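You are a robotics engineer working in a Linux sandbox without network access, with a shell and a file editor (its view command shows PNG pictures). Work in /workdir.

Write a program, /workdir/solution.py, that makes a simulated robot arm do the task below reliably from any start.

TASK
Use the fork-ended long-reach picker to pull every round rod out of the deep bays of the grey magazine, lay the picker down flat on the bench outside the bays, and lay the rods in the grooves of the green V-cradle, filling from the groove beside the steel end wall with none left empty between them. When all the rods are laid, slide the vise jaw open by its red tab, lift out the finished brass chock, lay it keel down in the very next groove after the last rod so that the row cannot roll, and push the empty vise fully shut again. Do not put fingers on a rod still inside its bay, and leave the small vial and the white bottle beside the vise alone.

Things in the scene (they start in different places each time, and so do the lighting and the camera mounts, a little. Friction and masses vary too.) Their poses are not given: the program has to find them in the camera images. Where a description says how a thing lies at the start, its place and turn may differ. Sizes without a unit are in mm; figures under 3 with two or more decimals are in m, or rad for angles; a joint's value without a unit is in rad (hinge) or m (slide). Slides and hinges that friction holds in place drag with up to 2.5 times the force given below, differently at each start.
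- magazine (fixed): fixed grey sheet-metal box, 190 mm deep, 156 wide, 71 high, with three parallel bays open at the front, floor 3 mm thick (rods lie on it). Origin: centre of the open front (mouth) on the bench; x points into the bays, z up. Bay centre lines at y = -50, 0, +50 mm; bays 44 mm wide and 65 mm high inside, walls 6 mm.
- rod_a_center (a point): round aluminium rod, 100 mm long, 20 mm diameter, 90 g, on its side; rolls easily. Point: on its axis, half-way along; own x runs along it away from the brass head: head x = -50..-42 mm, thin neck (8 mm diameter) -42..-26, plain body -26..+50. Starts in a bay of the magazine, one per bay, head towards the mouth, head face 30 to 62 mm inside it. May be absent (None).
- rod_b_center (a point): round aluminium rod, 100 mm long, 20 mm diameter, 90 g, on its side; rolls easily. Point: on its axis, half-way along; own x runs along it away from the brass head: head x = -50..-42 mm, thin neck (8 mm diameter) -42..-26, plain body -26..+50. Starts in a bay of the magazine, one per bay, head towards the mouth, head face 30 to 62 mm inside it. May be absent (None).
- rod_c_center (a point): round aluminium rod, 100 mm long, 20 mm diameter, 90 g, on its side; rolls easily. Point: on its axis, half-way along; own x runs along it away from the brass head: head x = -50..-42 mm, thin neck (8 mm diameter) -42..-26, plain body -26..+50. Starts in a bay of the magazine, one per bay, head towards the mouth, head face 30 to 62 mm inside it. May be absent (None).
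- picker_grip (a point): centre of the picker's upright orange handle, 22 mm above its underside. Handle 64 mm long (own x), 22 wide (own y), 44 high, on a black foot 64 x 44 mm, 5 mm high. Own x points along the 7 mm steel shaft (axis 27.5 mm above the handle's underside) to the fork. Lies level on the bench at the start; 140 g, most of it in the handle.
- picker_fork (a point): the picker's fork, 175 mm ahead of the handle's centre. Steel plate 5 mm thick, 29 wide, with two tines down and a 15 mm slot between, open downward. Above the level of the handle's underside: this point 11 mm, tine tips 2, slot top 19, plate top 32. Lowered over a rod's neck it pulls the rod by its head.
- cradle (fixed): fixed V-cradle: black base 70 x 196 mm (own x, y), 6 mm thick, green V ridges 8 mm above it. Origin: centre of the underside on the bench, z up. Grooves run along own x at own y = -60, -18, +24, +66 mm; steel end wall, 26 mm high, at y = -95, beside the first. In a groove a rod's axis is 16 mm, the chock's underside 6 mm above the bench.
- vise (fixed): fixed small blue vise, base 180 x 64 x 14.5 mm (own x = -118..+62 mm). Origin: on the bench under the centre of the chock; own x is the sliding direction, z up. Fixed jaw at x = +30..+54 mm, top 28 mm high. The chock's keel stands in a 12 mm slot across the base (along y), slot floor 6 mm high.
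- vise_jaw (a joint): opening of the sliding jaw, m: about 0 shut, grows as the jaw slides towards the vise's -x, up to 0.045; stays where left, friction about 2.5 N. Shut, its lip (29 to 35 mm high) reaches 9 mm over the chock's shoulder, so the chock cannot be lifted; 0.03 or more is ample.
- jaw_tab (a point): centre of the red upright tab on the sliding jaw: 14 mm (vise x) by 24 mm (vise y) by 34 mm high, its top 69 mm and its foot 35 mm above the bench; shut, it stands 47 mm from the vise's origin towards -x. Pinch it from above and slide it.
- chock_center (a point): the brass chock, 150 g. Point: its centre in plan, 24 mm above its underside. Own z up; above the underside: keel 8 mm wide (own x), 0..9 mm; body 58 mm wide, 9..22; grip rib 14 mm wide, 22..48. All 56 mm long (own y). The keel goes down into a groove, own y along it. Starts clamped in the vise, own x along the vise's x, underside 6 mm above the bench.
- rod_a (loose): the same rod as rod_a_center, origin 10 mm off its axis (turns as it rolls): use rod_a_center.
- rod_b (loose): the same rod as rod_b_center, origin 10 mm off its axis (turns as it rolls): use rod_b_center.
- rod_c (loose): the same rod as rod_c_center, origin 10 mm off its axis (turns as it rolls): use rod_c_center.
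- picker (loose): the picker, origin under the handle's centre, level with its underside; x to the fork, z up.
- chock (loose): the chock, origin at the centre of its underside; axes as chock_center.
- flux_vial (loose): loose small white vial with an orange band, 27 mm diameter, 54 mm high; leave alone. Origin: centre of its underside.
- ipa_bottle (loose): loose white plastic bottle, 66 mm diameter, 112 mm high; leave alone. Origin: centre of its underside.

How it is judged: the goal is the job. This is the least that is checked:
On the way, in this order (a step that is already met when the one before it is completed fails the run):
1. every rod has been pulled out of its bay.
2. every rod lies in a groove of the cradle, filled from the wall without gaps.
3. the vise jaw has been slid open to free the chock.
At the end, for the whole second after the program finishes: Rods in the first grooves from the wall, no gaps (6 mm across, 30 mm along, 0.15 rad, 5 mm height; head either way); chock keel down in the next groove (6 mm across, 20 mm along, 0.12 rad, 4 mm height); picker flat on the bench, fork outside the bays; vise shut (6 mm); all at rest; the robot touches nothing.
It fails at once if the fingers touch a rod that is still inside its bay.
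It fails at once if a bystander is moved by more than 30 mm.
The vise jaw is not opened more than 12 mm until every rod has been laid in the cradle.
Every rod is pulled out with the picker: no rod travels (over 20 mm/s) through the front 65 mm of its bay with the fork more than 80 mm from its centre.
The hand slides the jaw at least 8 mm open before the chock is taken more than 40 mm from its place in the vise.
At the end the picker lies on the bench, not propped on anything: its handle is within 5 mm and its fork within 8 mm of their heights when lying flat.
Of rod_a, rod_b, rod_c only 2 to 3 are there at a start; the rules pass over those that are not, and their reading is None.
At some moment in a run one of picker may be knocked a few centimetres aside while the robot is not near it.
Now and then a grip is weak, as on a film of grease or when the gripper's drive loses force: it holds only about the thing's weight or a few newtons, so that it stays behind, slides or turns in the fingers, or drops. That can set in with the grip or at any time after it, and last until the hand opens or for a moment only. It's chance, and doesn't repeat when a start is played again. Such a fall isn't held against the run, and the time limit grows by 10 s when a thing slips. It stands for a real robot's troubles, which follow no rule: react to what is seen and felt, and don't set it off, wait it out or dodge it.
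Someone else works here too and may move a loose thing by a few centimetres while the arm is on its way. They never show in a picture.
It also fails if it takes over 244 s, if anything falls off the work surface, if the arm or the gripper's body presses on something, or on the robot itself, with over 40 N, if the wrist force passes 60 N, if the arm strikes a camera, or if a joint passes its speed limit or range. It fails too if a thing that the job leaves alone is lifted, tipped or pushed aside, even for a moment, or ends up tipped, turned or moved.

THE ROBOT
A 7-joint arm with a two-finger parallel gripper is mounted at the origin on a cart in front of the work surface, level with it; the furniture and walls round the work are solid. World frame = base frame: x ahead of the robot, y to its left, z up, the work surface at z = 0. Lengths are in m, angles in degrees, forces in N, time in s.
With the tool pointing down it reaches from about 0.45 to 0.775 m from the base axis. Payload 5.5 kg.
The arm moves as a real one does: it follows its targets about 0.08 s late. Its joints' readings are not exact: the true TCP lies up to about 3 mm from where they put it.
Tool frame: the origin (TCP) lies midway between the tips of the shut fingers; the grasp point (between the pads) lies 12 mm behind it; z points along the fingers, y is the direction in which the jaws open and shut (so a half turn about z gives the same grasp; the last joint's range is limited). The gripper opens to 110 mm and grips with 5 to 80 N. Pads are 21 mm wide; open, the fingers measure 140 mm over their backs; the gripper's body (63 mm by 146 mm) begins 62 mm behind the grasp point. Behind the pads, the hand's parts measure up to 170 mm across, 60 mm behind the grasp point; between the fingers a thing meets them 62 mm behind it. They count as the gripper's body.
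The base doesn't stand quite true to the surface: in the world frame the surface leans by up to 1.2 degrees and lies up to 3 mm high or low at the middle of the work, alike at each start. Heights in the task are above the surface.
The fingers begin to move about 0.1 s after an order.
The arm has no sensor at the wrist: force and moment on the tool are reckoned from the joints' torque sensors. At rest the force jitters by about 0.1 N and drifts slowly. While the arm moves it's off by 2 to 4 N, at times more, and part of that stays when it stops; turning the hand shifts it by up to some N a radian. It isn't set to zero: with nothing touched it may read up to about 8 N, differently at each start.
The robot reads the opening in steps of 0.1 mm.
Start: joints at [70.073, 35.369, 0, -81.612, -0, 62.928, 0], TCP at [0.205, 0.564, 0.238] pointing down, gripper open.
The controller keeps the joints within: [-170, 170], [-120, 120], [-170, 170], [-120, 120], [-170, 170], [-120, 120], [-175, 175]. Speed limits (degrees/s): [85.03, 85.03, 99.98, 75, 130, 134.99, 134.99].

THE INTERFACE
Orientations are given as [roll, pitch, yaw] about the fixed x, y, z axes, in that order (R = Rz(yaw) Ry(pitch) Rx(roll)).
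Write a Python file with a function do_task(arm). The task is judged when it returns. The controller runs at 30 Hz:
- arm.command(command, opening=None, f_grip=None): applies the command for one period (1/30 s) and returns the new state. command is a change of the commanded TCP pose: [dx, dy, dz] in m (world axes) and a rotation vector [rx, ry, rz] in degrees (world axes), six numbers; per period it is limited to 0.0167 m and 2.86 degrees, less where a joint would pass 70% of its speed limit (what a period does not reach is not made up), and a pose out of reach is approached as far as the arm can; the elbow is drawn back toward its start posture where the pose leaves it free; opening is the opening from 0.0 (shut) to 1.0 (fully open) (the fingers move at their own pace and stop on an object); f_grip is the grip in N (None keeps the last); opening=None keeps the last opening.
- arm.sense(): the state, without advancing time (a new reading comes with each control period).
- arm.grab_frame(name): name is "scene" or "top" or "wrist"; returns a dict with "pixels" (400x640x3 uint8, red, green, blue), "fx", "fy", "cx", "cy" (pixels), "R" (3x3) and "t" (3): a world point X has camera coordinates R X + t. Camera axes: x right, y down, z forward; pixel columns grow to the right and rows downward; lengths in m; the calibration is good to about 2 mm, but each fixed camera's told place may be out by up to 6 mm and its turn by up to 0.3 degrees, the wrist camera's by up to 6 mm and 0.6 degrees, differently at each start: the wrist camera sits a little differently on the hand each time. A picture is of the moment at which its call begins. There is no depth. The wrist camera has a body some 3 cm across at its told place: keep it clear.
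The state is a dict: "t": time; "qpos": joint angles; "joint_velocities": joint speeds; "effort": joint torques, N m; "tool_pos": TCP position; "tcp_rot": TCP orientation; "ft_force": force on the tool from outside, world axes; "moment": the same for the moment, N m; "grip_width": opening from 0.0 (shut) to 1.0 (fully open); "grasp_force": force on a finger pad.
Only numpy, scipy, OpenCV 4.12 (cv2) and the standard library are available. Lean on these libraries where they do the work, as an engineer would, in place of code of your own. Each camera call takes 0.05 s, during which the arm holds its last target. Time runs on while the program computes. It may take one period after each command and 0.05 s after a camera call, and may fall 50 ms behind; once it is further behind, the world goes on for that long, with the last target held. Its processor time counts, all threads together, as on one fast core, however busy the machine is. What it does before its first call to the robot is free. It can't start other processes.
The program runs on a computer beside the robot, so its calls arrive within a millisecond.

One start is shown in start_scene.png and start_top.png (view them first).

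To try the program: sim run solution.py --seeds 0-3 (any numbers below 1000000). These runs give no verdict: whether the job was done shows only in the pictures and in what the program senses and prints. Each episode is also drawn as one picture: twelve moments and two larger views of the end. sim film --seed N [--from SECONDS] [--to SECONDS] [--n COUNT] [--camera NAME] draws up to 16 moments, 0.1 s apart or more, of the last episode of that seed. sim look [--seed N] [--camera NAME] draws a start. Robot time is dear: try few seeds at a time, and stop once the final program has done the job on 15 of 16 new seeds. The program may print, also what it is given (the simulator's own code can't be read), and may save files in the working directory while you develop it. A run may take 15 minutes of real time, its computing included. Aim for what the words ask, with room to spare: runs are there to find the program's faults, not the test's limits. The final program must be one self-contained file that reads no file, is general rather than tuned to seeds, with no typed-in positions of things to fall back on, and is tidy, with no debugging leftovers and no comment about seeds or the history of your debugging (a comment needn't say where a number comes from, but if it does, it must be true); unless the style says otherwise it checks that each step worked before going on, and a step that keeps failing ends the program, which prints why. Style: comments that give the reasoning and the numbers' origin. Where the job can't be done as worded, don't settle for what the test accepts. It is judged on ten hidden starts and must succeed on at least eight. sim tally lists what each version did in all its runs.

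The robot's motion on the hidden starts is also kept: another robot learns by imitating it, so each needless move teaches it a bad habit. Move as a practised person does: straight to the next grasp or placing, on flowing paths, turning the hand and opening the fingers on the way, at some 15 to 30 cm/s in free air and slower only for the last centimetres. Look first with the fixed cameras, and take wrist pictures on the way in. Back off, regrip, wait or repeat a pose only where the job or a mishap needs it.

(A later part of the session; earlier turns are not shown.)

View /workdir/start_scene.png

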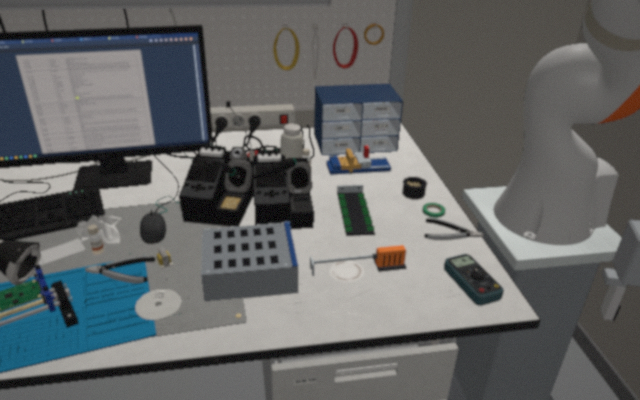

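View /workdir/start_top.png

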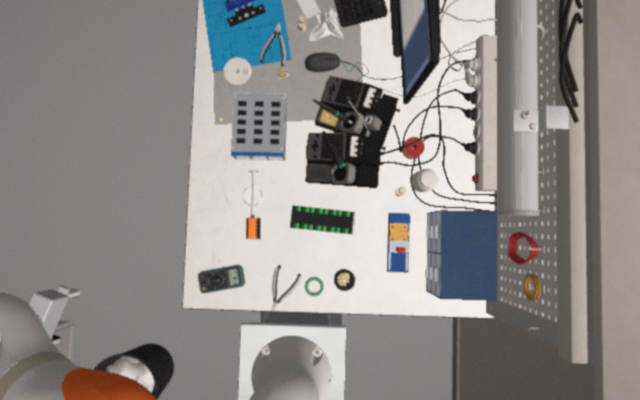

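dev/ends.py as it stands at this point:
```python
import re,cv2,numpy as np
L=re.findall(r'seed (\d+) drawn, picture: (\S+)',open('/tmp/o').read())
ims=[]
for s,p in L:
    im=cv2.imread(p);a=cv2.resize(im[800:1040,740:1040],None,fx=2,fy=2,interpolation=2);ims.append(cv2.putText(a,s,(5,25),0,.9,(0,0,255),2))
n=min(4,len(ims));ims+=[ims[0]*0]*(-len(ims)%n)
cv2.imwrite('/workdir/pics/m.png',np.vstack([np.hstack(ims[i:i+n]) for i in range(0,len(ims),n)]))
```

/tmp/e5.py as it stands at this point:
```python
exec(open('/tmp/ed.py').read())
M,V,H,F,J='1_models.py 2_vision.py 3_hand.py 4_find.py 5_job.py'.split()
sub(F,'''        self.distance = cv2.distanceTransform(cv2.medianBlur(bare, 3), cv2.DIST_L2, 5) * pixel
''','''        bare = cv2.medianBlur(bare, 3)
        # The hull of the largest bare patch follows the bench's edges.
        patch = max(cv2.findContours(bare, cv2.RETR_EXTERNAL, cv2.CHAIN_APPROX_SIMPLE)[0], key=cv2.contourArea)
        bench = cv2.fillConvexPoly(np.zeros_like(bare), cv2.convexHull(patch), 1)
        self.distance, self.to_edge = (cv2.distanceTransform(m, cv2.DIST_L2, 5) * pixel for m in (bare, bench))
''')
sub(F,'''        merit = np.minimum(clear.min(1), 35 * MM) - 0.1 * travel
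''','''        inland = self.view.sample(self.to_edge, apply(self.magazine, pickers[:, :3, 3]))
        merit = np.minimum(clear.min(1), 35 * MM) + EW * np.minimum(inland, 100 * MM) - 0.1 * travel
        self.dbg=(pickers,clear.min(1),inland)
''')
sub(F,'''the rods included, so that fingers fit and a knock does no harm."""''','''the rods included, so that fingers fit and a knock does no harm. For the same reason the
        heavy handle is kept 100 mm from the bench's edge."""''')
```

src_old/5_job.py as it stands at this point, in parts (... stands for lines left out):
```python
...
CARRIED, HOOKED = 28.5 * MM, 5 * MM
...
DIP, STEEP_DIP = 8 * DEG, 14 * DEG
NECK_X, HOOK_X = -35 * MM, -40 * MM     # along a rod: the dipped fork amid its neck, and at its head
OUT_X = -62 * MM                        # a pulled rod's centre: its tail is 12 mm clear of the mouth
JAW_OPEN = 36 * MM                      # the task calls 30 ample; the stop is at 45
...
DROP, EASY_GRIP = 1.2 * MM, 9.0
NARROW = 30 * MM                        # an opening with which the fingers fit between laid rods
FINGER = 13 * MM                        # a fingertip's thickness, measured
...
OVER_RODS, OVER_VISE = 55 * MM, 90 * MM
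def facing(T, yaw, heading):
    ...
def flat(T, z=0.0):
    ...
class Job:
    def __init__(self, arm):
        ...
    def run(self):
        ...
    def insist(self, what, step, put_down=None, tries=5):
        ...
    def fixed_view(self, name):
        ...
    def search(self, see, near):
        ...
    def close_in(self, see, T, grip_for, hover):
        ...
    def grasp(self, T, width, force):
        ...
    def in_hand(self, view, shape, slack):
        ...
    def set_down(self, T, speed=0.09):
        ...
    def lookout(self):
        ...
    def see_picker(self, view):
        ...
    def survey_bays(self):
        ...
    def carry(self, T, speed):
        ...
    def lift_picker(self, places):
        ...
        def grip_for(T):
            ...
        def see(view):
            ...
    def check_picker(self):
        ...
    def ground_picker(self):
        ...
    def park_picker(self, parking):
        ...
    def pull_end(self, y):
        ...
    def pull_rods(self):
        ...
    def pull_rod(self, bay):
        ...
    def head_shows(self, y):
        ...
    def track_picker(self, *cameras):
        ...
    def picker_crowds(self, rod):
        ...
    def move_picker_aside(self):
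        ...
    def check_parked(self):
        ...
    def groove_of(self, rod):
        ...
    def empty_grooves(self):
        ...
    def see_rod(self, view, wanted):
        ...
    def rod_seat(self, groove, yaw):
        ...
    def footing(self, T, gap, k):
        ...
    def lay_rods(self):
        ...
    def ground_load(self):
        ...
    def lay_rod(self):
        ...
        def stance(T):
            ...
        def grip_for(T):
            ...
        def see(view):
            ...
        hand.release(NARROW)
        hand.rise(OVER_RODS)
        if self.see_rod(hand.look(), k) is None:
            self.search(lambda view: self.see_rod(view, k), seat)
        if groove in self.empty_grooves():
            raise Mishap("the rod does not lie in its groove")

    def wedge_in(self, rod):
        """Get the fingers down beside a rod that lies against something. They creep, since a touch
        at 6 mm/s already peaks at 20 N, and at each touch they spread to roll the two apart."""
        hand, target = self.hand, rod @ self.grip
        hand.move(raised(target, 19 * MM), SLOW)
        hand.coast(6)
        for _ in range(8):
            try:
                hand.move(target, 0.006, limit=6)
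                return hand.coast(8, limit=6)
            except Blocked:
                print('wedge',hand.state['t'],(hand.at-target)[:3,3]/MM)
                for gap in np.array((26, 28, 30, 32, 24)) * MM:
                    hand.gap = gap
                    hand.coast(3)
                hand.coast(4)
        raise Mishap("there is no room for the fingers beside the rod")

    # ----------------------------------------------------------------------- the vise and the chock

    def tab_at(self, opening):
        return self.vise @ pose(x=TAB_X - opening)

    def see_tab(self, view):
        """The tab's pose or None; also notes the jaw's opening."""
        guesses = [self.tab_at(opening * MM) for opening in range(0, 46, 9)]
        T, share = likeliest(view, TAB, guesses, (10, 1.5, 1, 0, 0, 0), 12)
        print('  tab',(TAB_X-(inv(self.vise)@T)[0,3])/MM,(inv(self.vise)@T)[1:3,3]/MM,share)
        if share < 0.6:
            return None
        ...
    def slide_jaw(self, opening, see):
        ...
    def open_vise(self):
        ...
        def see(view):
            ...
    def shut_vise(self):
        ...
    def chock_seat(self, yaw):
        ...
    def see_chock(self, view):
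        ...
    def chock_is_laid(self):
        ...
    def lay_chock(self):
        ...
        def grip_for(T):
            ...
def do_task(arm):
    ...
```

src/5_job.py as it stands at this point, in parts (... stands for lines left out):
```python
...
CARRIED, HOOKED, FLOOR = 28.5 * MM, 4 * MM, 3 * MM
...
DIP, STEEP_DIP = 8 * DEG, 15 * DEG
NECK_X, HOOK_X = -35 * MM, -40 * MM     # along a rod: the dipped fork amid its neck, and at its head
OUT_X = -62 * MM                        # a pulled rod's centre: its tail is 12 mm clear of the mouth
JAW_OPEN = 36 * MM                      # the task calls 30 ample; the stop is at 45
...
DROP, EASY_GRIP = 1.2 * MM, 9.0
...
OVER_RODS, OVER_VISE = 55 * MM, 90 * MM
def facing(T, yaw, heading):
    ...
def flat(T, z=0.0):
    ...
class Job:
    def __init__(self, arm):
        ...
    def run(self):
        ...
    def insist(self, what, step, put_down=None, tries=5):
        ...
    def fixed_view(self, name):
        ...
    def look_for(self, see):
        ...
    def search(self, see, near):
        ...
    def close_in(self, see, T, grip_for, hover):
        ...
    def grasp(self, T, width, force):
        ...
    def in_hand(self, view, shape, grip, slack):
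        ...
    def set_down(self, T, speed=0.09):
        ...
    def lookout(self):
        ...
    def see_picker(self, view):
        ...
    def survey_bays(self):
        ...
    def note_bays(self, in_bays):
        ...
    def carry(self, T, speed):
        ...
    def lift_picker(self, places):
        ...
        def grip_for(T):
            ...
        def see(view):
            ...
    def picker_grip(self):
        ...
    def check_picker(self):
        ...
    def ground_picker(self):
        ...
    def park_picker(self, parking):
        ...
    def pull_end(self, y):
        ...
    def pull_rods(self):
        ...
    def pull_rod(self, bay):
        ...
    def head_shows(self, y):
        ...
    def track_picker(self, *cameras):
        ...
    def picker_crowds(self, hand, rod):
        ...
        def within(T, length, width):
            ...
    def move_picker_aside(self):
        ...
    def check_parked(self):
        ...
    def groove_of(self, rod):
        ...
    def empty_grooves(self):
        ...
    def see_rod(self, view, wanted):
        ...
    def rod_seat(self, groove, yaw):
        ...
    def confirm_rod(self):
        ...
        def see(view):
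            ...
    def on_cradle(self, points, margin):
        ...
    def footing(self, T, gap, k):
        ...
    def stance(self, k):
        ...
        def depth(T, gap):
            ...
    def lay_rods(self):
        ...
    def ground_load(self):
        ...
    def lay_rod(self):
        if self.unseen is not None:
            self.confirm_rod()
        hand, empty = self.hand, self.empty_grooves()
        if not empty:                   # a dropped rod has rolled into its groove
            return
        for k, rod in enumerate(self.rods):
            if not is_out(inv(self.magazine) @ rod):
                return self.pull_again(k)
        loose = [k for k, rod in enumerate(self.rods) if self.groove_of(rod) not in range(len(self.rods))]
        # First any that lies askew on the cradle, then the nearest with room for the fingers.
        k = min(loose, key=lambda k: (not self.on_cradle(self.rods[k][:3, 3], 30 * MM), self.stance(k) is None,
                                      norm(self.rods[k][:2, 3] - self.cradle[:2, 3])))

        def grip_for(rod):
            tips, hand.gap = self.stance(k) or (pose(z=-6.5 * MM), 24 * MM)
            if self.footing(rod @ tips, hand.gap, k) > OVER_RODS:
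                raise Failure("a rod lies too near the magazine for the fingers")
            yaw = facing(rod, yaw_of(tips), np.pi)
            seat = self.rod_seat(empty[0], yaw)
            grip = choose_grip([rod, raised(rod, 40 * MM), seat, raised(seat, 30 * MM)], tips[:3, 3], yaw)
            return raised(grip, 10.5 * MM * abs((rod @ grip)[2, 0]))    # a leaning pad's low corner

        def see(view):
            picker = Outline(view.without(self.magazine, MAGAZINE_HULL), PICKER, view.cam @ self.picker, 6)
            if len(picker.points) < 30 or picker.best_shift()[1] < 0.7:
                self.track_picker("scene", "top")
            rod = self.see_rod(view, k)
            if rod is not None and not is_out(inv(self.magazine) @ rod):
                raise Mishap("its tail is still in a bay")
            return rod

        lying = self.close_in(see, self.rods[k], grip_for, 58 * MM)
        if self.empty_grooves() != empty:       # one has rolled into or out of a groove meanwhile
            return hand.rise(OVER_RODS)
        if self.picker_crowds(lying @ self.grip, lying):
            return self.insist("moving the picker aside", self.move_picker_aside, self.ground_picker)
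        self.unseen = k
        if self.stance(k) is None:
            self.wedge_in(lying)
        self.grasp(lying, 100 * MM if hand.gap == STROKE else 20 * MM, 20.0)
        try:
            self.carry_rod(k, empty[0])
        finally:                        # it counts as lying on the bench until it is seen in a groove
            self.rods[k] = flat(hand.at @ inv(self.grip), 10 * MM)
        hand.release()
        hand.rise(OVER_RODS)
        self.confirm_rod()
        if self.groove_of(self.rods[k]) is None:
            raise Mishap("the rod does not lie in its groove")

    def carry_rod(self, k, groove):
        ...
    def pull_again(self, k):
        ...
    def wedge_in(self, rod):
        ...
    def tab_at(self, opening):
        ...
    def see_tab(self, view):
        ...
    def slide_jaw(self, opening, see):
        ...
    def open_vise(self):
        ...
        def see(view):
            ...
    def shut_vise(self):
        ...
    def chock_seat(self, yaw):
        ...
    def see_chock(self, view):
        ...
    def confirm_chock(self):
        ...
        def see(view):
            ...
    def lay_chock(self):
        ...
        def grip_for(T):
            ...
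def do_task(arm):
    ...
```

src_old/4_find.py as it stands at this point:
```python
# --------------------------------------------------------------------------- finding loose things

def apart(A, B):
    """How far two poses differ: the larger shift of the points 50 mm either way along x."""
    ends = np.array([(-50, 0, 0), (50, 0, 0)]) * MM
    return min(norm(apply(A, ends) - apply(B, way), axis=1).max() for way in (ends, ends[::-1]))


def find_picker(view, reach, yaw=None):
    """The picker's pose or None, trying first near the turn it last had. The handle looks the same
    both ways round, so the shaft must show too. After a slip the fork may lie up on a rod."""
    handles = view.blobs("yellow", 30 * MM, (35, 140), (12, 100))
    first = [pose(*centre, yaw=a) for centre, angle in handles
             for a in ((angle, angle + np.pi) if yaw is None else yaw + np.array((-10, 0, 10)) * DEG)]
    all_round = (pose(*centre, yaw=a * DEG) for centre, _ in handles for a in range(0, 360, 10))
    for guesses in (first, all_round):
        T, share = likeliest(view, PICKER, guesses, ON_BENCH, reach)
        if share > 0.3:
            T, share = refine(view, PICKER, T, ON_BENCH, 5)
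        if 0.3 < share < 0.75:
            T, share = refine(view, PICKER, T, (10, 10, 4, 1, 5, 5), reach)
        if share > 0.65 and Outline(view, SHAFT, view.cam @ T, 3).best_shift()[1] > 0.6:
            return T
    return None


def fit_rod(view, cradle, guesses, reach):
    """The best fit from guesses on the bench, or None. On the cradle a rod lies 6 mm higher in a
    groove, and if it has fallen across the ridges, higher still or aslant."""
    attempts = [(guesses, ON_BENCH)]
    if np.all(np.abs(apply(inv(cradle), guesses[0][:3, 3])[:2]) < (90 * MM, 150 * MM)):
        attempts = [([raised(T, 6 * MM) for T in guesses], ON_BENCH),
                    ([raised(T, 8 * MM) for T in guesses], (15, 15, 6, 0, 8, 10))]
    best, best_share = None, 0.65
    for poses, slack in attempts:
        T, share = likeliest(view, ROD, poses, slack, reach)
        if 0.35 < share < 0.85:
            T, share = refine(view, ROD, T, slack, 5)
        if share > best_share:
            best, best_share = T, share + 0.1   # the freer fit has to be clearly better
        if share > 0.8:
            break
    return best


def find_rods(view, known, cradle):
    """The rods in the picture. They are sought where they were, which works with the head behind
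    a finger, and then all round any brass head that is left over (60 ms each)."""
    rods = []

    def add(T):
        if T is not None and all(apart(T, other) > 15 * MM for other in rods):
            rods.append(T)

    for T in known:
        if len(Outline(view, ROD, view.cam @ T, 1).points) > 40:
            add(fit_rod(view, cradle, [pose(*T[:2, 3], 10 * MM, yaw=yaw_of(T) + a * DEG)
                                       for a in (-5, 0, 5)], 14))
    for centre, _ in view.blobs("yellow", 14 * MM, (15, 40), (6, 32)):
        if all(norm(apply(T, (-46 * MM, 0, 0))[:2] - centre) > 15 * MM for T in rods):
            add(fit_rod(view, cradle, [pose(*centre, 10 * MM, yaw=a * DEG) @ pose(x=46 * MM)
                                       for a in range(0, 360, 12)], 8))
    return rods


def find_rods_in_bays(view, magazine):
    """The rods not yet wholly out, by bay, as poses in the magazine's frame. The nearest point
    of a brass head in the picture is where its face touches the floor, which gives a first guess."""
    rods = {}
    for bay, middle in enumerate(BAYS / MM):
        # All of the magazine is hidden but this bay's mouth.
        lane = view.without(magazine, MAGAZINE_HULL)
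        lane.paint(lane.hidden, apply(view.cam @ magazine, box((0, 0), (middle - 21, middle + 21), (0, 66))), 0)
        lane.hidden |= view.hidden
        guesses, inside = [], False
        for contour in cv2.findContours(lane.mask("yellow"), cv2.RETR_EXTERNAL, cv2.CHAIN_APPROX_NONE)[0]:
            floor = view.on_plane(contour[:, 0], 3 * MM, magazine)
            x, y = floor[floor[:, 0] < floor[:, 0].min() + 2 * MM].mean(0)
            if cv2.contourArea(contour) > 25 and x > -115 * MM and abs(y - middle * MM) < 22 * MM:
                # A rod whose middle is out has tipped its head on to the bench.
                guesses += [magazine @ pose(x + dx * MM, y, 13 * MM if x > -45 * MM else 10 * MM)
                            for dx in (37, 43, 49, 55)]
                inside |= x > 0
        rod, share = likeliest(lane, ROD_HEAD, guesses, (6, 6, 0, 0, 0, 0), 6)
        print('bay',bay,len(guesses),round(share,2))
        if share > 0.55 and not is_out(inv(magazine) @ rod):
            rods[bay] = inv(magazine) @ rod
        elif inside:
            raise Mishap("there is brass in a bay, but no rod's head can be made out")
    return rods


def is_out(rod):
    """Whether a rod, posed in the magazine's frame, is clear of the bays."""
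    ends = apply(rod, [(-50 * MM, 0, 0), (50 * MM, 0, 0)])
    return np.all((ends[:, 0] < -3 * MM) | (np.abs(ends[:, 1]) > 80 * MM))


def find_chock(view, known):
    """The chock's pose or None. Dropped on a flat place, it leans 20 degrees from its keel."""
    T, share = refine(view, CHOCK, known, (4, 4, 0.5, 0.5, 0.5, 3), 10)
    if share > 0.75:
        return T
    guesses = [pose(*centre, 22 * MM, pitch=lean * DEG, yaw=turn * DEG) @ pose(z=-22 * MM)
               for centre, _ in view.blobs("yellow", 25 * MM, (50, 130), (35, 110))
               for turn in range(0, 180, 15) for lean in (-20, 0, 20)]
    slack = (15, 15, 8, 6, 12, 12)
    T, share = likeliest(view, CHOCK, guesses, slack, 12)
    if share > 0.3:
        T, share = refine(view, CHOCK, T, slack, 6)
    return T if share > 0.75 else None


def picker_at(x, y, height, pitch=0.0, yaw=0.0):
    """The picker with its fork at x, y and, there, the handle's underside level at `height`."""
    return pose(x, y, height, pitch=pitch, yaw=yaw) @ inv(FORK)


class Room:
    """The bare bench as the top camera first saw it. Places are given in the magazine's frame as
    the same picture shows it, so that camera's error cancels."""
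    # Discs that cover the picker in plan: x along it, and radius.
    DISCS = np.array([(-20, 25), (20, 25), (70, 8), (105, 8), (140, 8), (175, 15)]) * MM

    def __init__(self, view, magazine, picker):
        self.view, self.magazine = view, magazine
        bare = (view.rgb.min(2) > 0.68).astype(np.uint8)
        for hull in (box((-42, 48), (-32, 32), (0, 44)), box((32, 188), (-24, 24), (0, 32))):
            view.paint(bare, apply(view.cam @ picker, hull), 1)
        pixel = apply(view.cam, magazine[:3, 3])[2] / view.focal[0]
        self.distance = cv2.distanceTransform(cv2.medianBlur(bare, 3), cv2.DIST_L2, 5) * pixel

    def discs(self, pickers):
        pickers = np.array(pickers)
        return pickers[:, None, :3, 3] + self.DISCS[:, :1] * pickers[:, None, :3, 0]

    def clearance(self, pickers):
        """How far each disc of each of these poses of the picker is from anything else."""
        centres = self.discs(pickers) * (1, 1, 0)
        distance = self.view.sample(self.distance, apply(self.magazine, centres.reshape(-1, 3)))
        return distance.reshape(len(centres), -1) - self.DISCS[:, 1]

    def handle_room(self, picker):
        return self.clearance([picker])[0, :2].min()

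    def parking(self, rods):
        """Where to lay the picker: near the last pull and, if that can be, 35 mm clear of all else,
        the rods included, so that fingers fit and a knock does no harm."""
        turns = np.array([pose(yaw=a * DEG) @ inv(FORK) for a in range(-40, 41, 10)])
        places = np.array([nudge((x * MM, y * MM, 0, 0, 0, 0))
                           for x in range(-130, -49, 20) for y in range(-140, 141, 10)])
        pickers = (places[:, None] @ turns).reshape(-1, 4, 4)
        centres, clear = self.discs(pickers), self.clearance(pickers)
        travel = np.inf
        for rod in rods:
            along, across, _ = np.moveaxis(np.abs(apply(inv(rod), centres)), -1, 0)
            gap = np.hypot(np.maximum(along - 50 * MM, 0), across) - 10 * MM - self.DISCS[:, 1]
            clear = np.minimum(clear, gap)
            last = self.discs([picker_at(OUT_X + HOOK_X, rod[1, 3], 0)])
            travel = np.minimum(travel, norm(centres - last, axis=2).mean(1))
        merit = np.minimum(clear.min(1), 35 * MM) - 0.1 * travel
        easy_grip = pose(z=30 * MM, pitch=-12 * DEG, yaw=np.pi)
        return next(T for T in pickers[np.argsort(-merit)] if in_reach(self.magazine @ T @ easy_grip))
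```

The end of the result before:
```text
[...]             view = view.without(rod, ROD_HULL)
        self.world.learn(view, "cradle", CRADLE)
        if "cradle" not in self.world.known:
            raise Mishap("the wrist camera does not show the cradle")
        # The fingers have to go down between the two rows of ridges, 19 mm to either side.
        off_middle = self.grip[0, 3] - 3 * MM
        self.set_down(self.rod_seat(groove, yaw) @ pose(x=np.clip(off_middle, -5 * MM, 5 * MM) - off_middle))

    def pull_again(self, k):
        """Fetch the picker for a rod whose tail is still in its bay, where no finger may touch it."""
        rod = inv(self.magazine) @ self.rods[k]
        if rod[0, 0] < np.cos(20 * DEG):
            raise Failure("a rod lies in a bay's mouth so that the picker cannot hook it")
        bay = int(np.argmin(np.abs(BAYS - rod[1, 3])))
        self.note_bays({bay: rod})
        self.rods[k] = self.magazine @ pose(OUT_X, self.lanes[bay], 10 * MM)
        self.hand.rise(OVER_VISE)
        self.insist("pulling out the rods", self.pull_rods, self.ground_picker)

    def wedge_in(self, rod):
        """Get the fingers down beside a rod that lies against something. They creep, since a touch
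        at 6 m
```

```bash
cd /workdir; cat > dev/inj2.py <<'E'

_S={'push':1,'valley':1}
_lr=Job.lay_rod
def _lay(self):
    h=self.hand
    if _S.pop('push',0):
        ys=[(inv(self.magazine)@r)[1,3] for r in self.rods];k=int(np.argmin(ys))
        T=self.rods[k]@pose(y=-.028,yaw=np.pi);h.gap=0.002
        h.move(flat(T,.06),FAST);h.move(flat(T,.005),.08);h.coast(6)
        h.move(flat(T,.005)@pose(y=-.036),.02);h.coast(8);h.rise(.09);h.gap=NARROW;h.coast(30)
        self.see_rod(h.look(),k)
    return _lr(self)
Job.lay_rod=_lay
_cr=Job.carry_rod
def _carry(self,k,g):
    if g==1 and _S.pop('valley',0):
        h=self.hand;h.rise(.05);seat=pose(*(-.02*self.cradle[:2,1]))@self.rod_seat(g,yaw_of(self.grip))
        h.move(raised(seat,.041)@self.grip,FAST);h.move(raised(seat,.02)@self.grip,.05);h.coast(12);print('INJECT valley');return
    return _cr(self,k,g)
Job.carry_rod=_carry
E
cat src/*.py dev/inj2.py dev/wrap.py > dev/trial.py; sim run dev/trial.py --seeds 13-14 > /tmp/o; grep -v "in hand\|head \|vise \|^    bay \|  tab\|  chock\|drawn\|track" /tmp/o | cut -c1-200; python3 dev/ends.py
```

View /workdir/pics/m.png

```text
seed 13: ran (92.2 s, 0.23 s of it while the program computed)
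  peaks (forces smoothed over 0.04 s; joint_speed as a share of its limit): {'wrist_N': 15.8, 'joint_speed': 0.55}; upsets: ['picker was moved 32 mm at 1.5 s', 'picker knocked at 49.4 s']
  printed:
    bays {0: array([ 81.67, -44.35]), 1: array([108.62,   3.35]), 2: array([81.71, 49.94])}
    At 18.4 s, pulling out the rods: the picker has slipped in the fingers.
    bays {}
      rods 34.0 0 set() [-58.3 -10.7  10.1  -0.5] [-60.8  10.1  10.1  -0.3] [-58.6  48.8  10.1  -0.1]
      rods 34.9 2 set() [-58.5 -10.3  10.1  -0.2] [-58.6  10.2  10.1  -0.9] [-58.7  49.   10.1   0.1]
      rods 39.6 2 {0, 1} [-58.9 -10.2  10.1  -0.1] [-59.   10.2  10.1  -0.8] [ -2.5 -60.2  15.9  -0.1]
      rods 41.2 0 {2} [-59.2 -10.2  10.1  -0.1] [-59.1  10.5  10.1  -0.7] [ -2.5 -60.2  15.9  -0.1]
    wedge 42.4333 [ 0.07  0.1  17.31]
    wedge 43.4 [ 0.17  0.16 17.3 ]
    wedge 44.3667 [ 0.27  0.25 17.29]
    wedge 45.3333 [ 0.39  0.33 17.28]
    wedge 46.3 [ 0.5   0.41 17.29]
    wedge 47.2667 [ 0.61  0.5  17.29]
    wedge 48.2333 [ 0.7   0.58 17.27]
    wedge 49.2 [ 0.82  0.65 17.28]
    At 49.8 s, laying a rod: there is no room for the fingers beside the rod.
      rods 50.6 0 {2} [-59.2 -10.2  10.1  -0.2] [-58.5  11.2  10.1  -0.3] [ -2.5 -60.2  15.9  -0.1]
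      rods 51.1 0 {2} [-59.2  -9.8  10.1   0.2] [-58.5  11.3  10.1  -0.2] [ -2.5 -60.2  15.9  -0.1]
    wedge 52.45 [ 0.07  0.11 17.31]
    wedge 53.4167 [ 0.17  0.17 17.3 ]
    wedge 54.3833 [ 0.27  0.25 17.29]
    wedge 55.35 [ 0.37  0.35 17.28]
    wedge 56.3167 [ 0.48  0.43 17.28]
    wedge 57.2833 [ 0.58  0.51 17.28]
    wedge 58.25 [ 0.68  0.59 17.27]
    wedge 59.2167 [ 0.78  0.67 17.28]
    At 59.9 s, laying a rod: there is no room for the fingers beside the rod.
      rods 60.6 0 {2} [-59.2  -9.8  10.1   0.5] [-57.7  11.5  10.1  -0.3] [ -2.5 -60.2  15.9  -0.1]
      rods 61.2 0 {2} [-59.2  -9.5  10.1   0.7] [-57.7  11.6  10.1  -0.2] [ -2.5 -60.2  15.9  -0.1]
    wedge 62.4167 [ 0.07  0.12 17.31]
    wedge 63.3833 [ 0.16  0.19 17.29]
    wedge 64.35 [ 0.26  0.29 17.29]
    wedge 65.3167 [ 0.36  0.37 17.28]
    wedge 66.2833 [ 0.46  0.47 17.28]
    wedge 67.25 [ 0.56  0.55 17.27]
    wedge 68.25 [ 0.7   0.68 17.25]
    wedge 69.2167 [ 0.81  0.76 17.26]
    At 69.8 s, laying a rod: there is no room for the fingers beside the rod.
      rods 70.7 0 {2} [-59.2 -10.   10.1   0. ] [-56.9  11.9  10.1  -0.2] [ -2.5 -60.2  15.9  -0.1]
      rods 71.2 0 {2} [-59.2  -9.8  10.1   0. ] [-57.   12.   10.1  -0.2] [ -2.5 -60.2  15.9  -0.1]
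    wedge 72.4833 [ 0.06  0.11 17.29]
    wedge 73.45 [ 0.16  0.19 17.29]
    wedge 74.4167 [ 0.25  0.28 17.28]
    wedge 75.3833 [ 0.35  0.37 17.28]
    wedge 76.35 [ 0.46  0.47 17.28]
    wedge 77.3167 [ 0.56  0.56 17.27]
    wedge 78.3167 [ 0.71  0.7  17.25]
    wedge 79.2833 [ 0.81  0.78 17.26]
    At 79.9 s, laying a rod: there is no room for the fingers beside the rod.
      rods 80.7 0 {2} [-59.2  -9.9  10.1  -0. ] [-56.2  12.3  10.1  -0.2] [ -2.5 -60.2  15.9  -0.1]
      rods 81.2 0 {2} [-59.1  -9.8  10.1   0. ] [-56.2  12.3  10.1  -0.2] [ -2.5 -60.2  15.9  -0.1]
    wedge 82.5333 [ 0.07  0.13 17.3 ]
    wedge 83.5 [ 0.16  0.2  17.29]
    wedge 84.4667 [ 0.27  0.3  17.29]
    wedge 85.4333 [ 0.37  0.39 17.27]
    wedge 86.4 [ 0.48  0.49 17.28]
    wedge 87.4 [ 0.62  0.64 17.25]
    wedge 88.3667 [ 0.71  0.72 17.26]
    wedge 89.3667 [ 0.84  0.86 17.23]
    At 90.0 s, laying a rod: there is no room for the fingers beside the rod.
    Stopped: laying a rod: there is no room for the fingers beside the rod (5 tries).
    /workdir/data/run_960400.pkl t=90.8
seed 14: ran (91.47 s, 0.24 s of it while the program computed)
  peaks (forces smoothed over 0.04 s; joint_speed as a share of its limit): {'wrist_N': 16.76, 'joint_speed': 0.58}; upsets: ['picker knocked at 22.2 s']
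  printed:
    bays {0: array([ 99.98, -49.56]), 1: array([94.28,  0.01]), 2: array([99.74, 53.13])}
      rods 26.8 0 set() [-60.  -14.8  10.   -0.7] [-63.8   7.1  10.    0.7] [-60.8  44.5  10.   -4.2]
      rods 27.7 2 set() [-59.9 -15.3  10.   -0.3] [-60.8   6.9  10.    0.6] [-60.7  44.3  10.   -4. ]
      rods 34.4 2 set() [-59.6 -15.2  10.   -0.4] [-60.4   7.   10.    0.5] [-60.4  44.3  10.   -4.1]
      rods 38.9 2 {0, 1} [-61.  -14.9  10.   -0.3] [-61.9   7.2  10.    0.7] [ -2.2 -60.5  16.    0.3]
      rods 40.4 0 {2} [-60.3 -14.6  10.   -0.1] [-61.2   7.5  10.    0.5] [ -2.2 -60.5  16.    0.3]
    wedge 41.6417 [ 0.08  0.06 17.37]
    wedge 42.6083 [ 0.18  0.1  17.38]
    wedge 43.575 [ 0.3   0.15 17.38]
    wedge 44.5417 [ 0.42  0.19 17.37]
    wedge 45.5083 [ 0.53  0.23 17.37]
    wedge 46.475 [ 0.65  0.27 17.37]
    wedge 47.4417 [ 0.77  0.31 17.37]
    wedge 48.4417 [ 0.92  0.37 17.34]
    At 49.1 s, laying a rod: there is no room for the fingers beside the rod.
      rods 49.9 0 {2} [-60.3 -14.8  10.   -0.1] [-60.2   7.5  10.    0.6] [ -2.2 -60.5  16.    0.3]
      rods 50.4 0 {2} [-60.2 -14.7  10.   -0.1] [-60.1   7.6  10.    0.6] [ -2.2 -60.5  16.    0.3]
    wedge 51.6417 [ 0.08  0.06 17.36]
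    wedge 52.6083 [ 0.19  0.09 17.37]
    wedge 53.575 [ 0.31  0.14 17.37]
    wedge 54.5417 [ 0.43  0.2  17.37]
    wedge 55.5083 [ 0.57  0.25 17.38]
    wedge 56.475 [ 0.68  0.31 17.37]
    wedge 57.4417 [ 0.79  0.35 17.36]
    wedge 58.4083 [ 0.89  0.4  17.35]
    At 59.0 s, laying a rod: there is no room for the fingers beside the rod.
      rods 59.8 0 {2} [-60.2 -14.8  10.   -0.1] [-59.2   7.8  10.    0.6] [ -2.2 -60.5  16.    0.3]
      rods 60.4 0 {2} [-60.2 -14.7  10.   -0.1] [-59.2   7.9  10.    0.6] [ -2.2 -60.5  16.    0.3]
    wedge 61.6083 [ 0.08  0.06 17.37]
    wedge 62.575 [ 0.19  0.11 17.37]
    wedge 63.5417 [ 0.31  0.17 17.37]
    wedge 64.5083 [ 0.43  0.21 17.36]
    wedge 65.475 [ 0.56  0.26 17.37]
    wedge 66.4417 [ 0.68  0.31 17.37]
    wedge 67.4083 [ 0.81  0.36 17.37]
    wedge 68.4083 [ 0.95  0.43 17.34]
    At 69.0 s, laying a rod: there is no room for the fingers beside the rod.
      rods 69.8 0 {2} [-60.2 -14.8  10.   -0.1] [-58.2   8.   10.    0.6] [ -2.2 -60.5  16.    0.3]
      rods 70.4 0 {2} [-60.2 -14.7  10.   -0.1] [-58.2   8.1  10.    0.6] [ -2.2 -60.5  16.    0.3]
    wedge 71.6833 [ 0.07  0.07 17.36]
    wedge 72.65 [ 0.19  0.12 17.37]
    wedge 73.6167 [ 0.31  0.17 17.36]
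    wedge 74.5833 [ 0.44  0.23 17.36]
    wedge 75.5833 [ 0.6   0.29 17.34]
    wedge 76.55 [ 0.72  0.35 17.35]
    wedge 77.55 [ 0.87  0.42 17.34]
    wedge 78.55 [ 1.02  0.48 17.33]
    At 79.2 s, laying a rod: there is no room for the fingers beside the rod.
      rods 80.0 0 {2} [-60.3 -14.8  10.   -0.1] [-57.1   8.3  10.    0.6] [ -2.2 -60.5  16.    0.3]
      rods 80.5 0 {2} [-60.2 -14.7  10.   -0.1] [-57.1   8.3  10.    0.6] [ -2.2 -60.5  16.    0.3]
    wedge 81.75 [ 0.08  0.08 17.37]
    wedge 82.7167 [ 0.19  0.11 17.37]
    wedge 83.6833 [ 0.32  0.19 17.36]
    wedge 84.65 [ 0.44  0.25 17.37]
    wedge 85.65 [ 0.59  0.32 17.33]
    wedge 86.6167 [ 0.72  0.36 17.35]
    wedge 87.5833 [ 0.84  0.42 17.35]
    wedge 88.5833 [ 1.    0.5  17.33]
    At 89.2 s, laying a rod: there is no room for the fingers beside the rod.
    Stopped: laying a rod: there is no room for the fingers beside the rod (5 tries).
    /workdir/data/run_958808.pkl t=90.0
2 run
```

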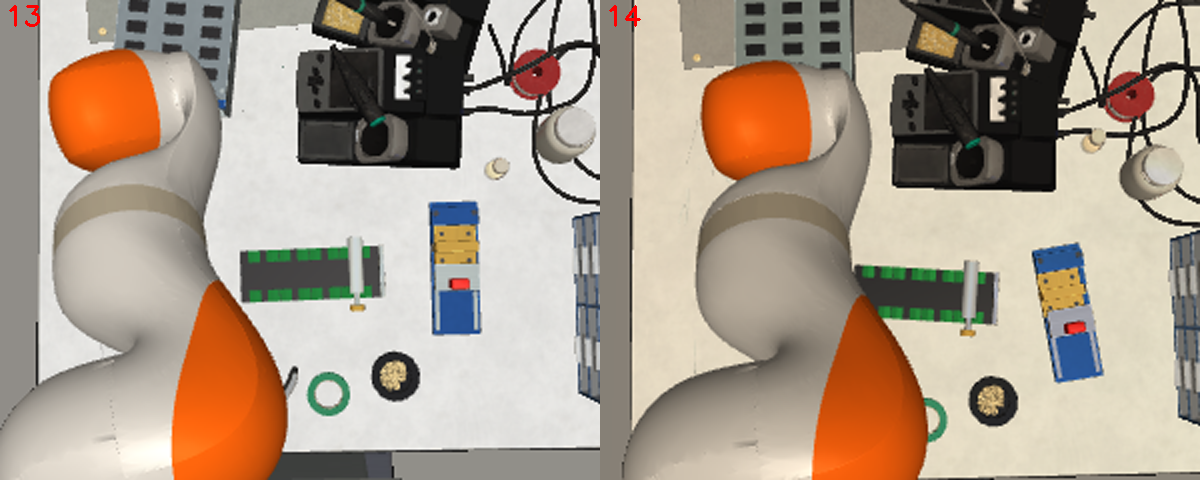

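```bash
cd /workdir; cat > /tmp/e7.py <<'E'
exec(open('/tmp/ed.py').read())
M,V,H,F,J='1_models.py 2_vision.py 3_hand.py 4_find.py 5_job.py'.split()
between(J,'''    def wedge_in(''','''    # ------''','''    def wedge_in(self, rod):
        """Get the fingers down beside a rod that lies against another. They creep, since a touch
        at 6 mm/s already peaks at 20 N. The finger that lands on the other rod presses lightly
        (0.1 mm is about 10 N) and rolls it away as the hand opens."""
        hand, target, gap = self.hand, rod @ self.grip, self.hand.gap
        hand.move(raised(target, 19 * MM), SLOW)
        hand.coast(6)
        for _ in range(5):
            with suppress(Blocked):
                hand.move(target, 0.006, limit=6)
                return hand.coast(8, limit=6)
            touch = hand.lead[2] - target[2, 3]
            print('wedge',hand.state['t'],touch/MM)
            with suppress(Blocked):
                hand.move(raised(target, touch - 0.1 * MM), 0.003, limit=25)
                hand.settle()
                for hand.gap in np.linspace(gap, gap + 30 * MM, 15):
                    hand.tick(limit=25)
                hand.coast(4, limit=25)
            hand.move(raised(target, touch + 1.5 * MM), SLOW)
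            hand.coast(5)
            hand.work_fingers(gap)
        raise Mishap("there is no room for the fingers beside the rod")

''')
sub(J,'''        k = min(loose, key=lambda k: (not self.on_cradle(self.rods[k][:3, 3], 30 * MM), self.stance(k) is None,
                                      norm(''','''        k = min(loose, key=lambda k: (not self.on_cradle(self.rods[k][:3, 3], 30 * MM),
                                      self.stance(k) is None,
                                      norm(''')
sub(F,'''        lane.paint(lane.hidden, apply(view.cam @ magazine, box((0, 0), (middle - 21, middle + 21), (0, 66))), 0)
''','''        mouth = box((0, 0), (middle - 21, middle + 21), (0, 66))
        lane.paint(lane.hidden, apply(view.cam @ magazine, mouth), 0)
''')
E
python3 /tmp/e7.py; cat src/*.py dev/inj2.py dev/wrap.py > dev/trial.py; sim run dev/trial.py --seeds 13-14 > /tmp/o; grep -v "in hand\|head \|vise \|^    bay \|  tab\|  chock\|drawn\|track" /tmp/o | cut -c1-200; python3 dev/ends.py
```

View /workdir/pics/m.png

```text
seed 13: ran (94.14 s, 0.24 s of it while the program computed)
  peaks (forces smoothed over 0.04 s; joint_speed as a share of its limit): {'wrist_N': 30.5, 'joint_speed': 0.62}; upsets: ['picker was moved 32 mm at 1.6 s', 'picker knocked at 49.4 s']
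  printed:
    bays {0: array([ 81.71, -44.36]), 1: array([108.86,   3.34]), 2: array([81.81, 49.88])}
      rods 26.1 0 set() [-59.   -9.4  10.1  -0.5] [-60.6  11.9  10.1   0.9] [-60.6  45.8  10.1  -2. ]
      rods 26.7 0 set() [-59.   -8.7  10.1   1.2] [-60.7  12.1  10.1   0.7] [-60.6  46.   10.1  -2.1]
    wedge 27.9833 17.225450488423498
    wedge 30.35 16.61413955660381
      rods 39.2 0 {1, 2} [ -4.1 -60.2  16.   -0.3] [-61.2  11.9  10.    0.8] [-61.1  45.9  10.   -2. ]
      rods 40.9 1 {0} [ -4.1 -60.2  16.   -0.3] [-61.5  28.5  10.    0.8] [-60.8  52.5  10.   -1.9]
    moved 40.85 [603.75 181.99  10.    -5.07] 0.01664947622978078 False
      rods 41.4 1 {0} [ -4.1 -60.2  16.   -0.3] [-61.7  28.6  10.    1. ] [-61.1  52.6  10.   -1.9]
    wedge 42.55 17.65530066880663
    wedge 45.1167 15.80680676872924
    wedge 47.0833 16.569460692894534
    INJECT valley
      rods 55.5 1 {2} [ -4.1 -60.   16.   -0.5] [ -6.7 -38.4  16.    0.1] [-61.1  52.6  10.   -1.9]
    At 55.5 s, laying a rod: the rod does not lie in its groove.
      rods 57.6 1 {2} [ -3.2 -59.4  16.   -0.7] [ -1.6 -40.3  22.7   2.8] [-61.1  52.6  10.   -1.9]
    moved 57.6333 [432.43 -80.45  22.75   4.24] 0.01298512378071657 False
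      rods 58.1 1 {2} [ -3.3 -59.5  16.   -0.5] [ -1.9 -39.5  21.    1.8] [-61.1  52.6  10.   -1.9]
    moved 58.1 [432.19 -79.6   20.98   3.29] 0.0039023349235900017 False
      rods 58.6 1 {2} [ -3.3 -59.5  16.   -0.5] [ -1.9 -39.5  20.8   2. ] [-61.1  52.6  10.   -1.9]
      rods 61.8 1 {2} [  3.9 -59.8  16.    0.2] [ -2.3 -18.   16.   -0. ] [-62.   52.1  10.   -1.8]
      rods 63.6 2 {0, 1, 2} [  3.9 -59.8  16.    0.2] [ -2.3 -18.   16.   -0. ] [-62.   52.1  10.   -1.8]
      rods 63.9 2 {0, 1, 2} [  3.9 -59.8  16.    0.2] [ -2.3 -18.   16.   -0. ] [-62.   52.1  10.   -1.8]
      rods 65.3 2 set() [  2.9 -60.6  16.   -0.1] [ -2.7 -19.   16.    0.1] [-61.9  65.3  10.   -0.3]
    moved 65.2917 [608.06 218.99  10.    -6.25] 0.014543571506478054 True
      rods 66.4 2 {0, 1} [  2.9 -60.6  16.   -0.1] [ -2.7 -19.   16.    0.1] [-62.6  65.7  10.   -0.1]
      rods 73.6 2 {0, 1} [  2.4 -60.4  16.   -0. ] [ -3.3 -18.8  16.    0.2] [-62.6  65.6  10.   -0.1]
      rods 78.0 2 set() [  3.5 -60.1  16.    0.5] [ -3.  -18.3  16.   -0.3] [-3.8 24.1 16.   0.2]
      rods 87.7 0 set() [  3.4 -60.6  15.7   0.5] [ -2.9 -18.8  15.7   0.1] [-3.7 24.  15.7 -0.4]
    Done.
    [ 2.93  2.16 -2.4 ] [0.16 0.33 0.11] -0.8681928939623423 [0.47 0.46] [ 0.01 -0.01  0.22  0.21  0.12 -0.12  0.08]
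    /workdir/data/run_960400.pkl t=92.7
seed 14: ran (81.88 s, 0.26 s of it while the program computed)
  peaks (forces smoothed over 0.04 s; joint_speed as a share of its limit): {'wrist_N': 30.31, 'joint_speed': 0.61}; upsets: ['picker knocked at 22.2 s']
  printed:
    bays {0: array([ 99.98, -49.56]), 1: array([94.28,  0.01]), 2: array([99.74, 53.13])}
      rods 26.8 0 set() [-60.  -14.8  10.   -0.7] [-63.8   7.1  10.    0.7] [-60.8  44.5  10.   -4.2]
      rods 27.7 2 set() [-59.9 -15.3  10.   -0.3] [-60.8   6.9  10.    0.6] [-60.7  44.3  10.   -4. ]
      rods 34.4 2 set() [-59.5 -15.2  10.   -0.4] [-60.5   7.   10.    0.5] [-60.4  44.3  10.   -4.1]
      rods 38.9 2 {0, 1} [-60.9 -14.9  10.   -0.2] [-61.9   7.2  10.    0.7] [ -2.2 -60.5  16.    0.3]
      rods 40.4 0 {2} [-60.3 -14.6  10.   -0.1] [-61.2   7.5  10.    0.6] [ -2.2 -60.5  16.    0.3]
    wedge 41.6667 17.25901145490808
    wedge 44.1 16.24146372234684
    At 50.0 s, laying a rod: it slipped out of the fingers.
      rods 50.7 0 {1, 2} [-68.  -14.1  10.   -0.3] [-61.2   7.5  10.    0.6] [ -2.2 -60.5  16.    0.3]
      rods 51.3 0 {1, 2} [-68.1 -14.2  10.   -0. ] [-61.2   7.5  10.    0.6] [ -2.2 -60.5  16.    0.3]
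      rods 59.0 0 {1} [ -3.4 -18.   16.    0.1] [-61.6   7.5  10.    0.6] [ -2.2 -60.4  16.   -0.2]
      rods 60.4 1 {0, 2} [ -3.4 -18.   16.    0.1] [-60.7  22.8  10.   -0.4] [ -2.2 -60.4  16.   -0.2]
    moved 60.425 [607.51 125.63  10.    -0.04] 0.016150742663008328 False
      rods 60.9 1 {0, 2} [ -3.4 -18.   16.    0.1] [-60.7  22.8  10.   -0.2] [ -2.2 -60.4  16.   -0.2]
      rods 65.2 1 set() [ -3.4 -17.9  16.   -0.5] [-3.8 24.  16.   0.2] [ -2.1 -60.9  16.    0.1]
      rods 75.3 0 set() [ -3.3 -17.9  15.8  -0. ] [-3.8 24.3 15.8 -0.3] [ -2.1 -60.7  15.8   0.1]
    Done.
    [ 2.39  3.61 -0.17] [-0.   -0.11 -0.04] -1.002824011175647 [0.59 0.63] [ 0.02 -0.04  0.17  0.17  0.17 -0.09  0.11]
    /workdir/data/run_958808.pkl t=80.5
2 run
```

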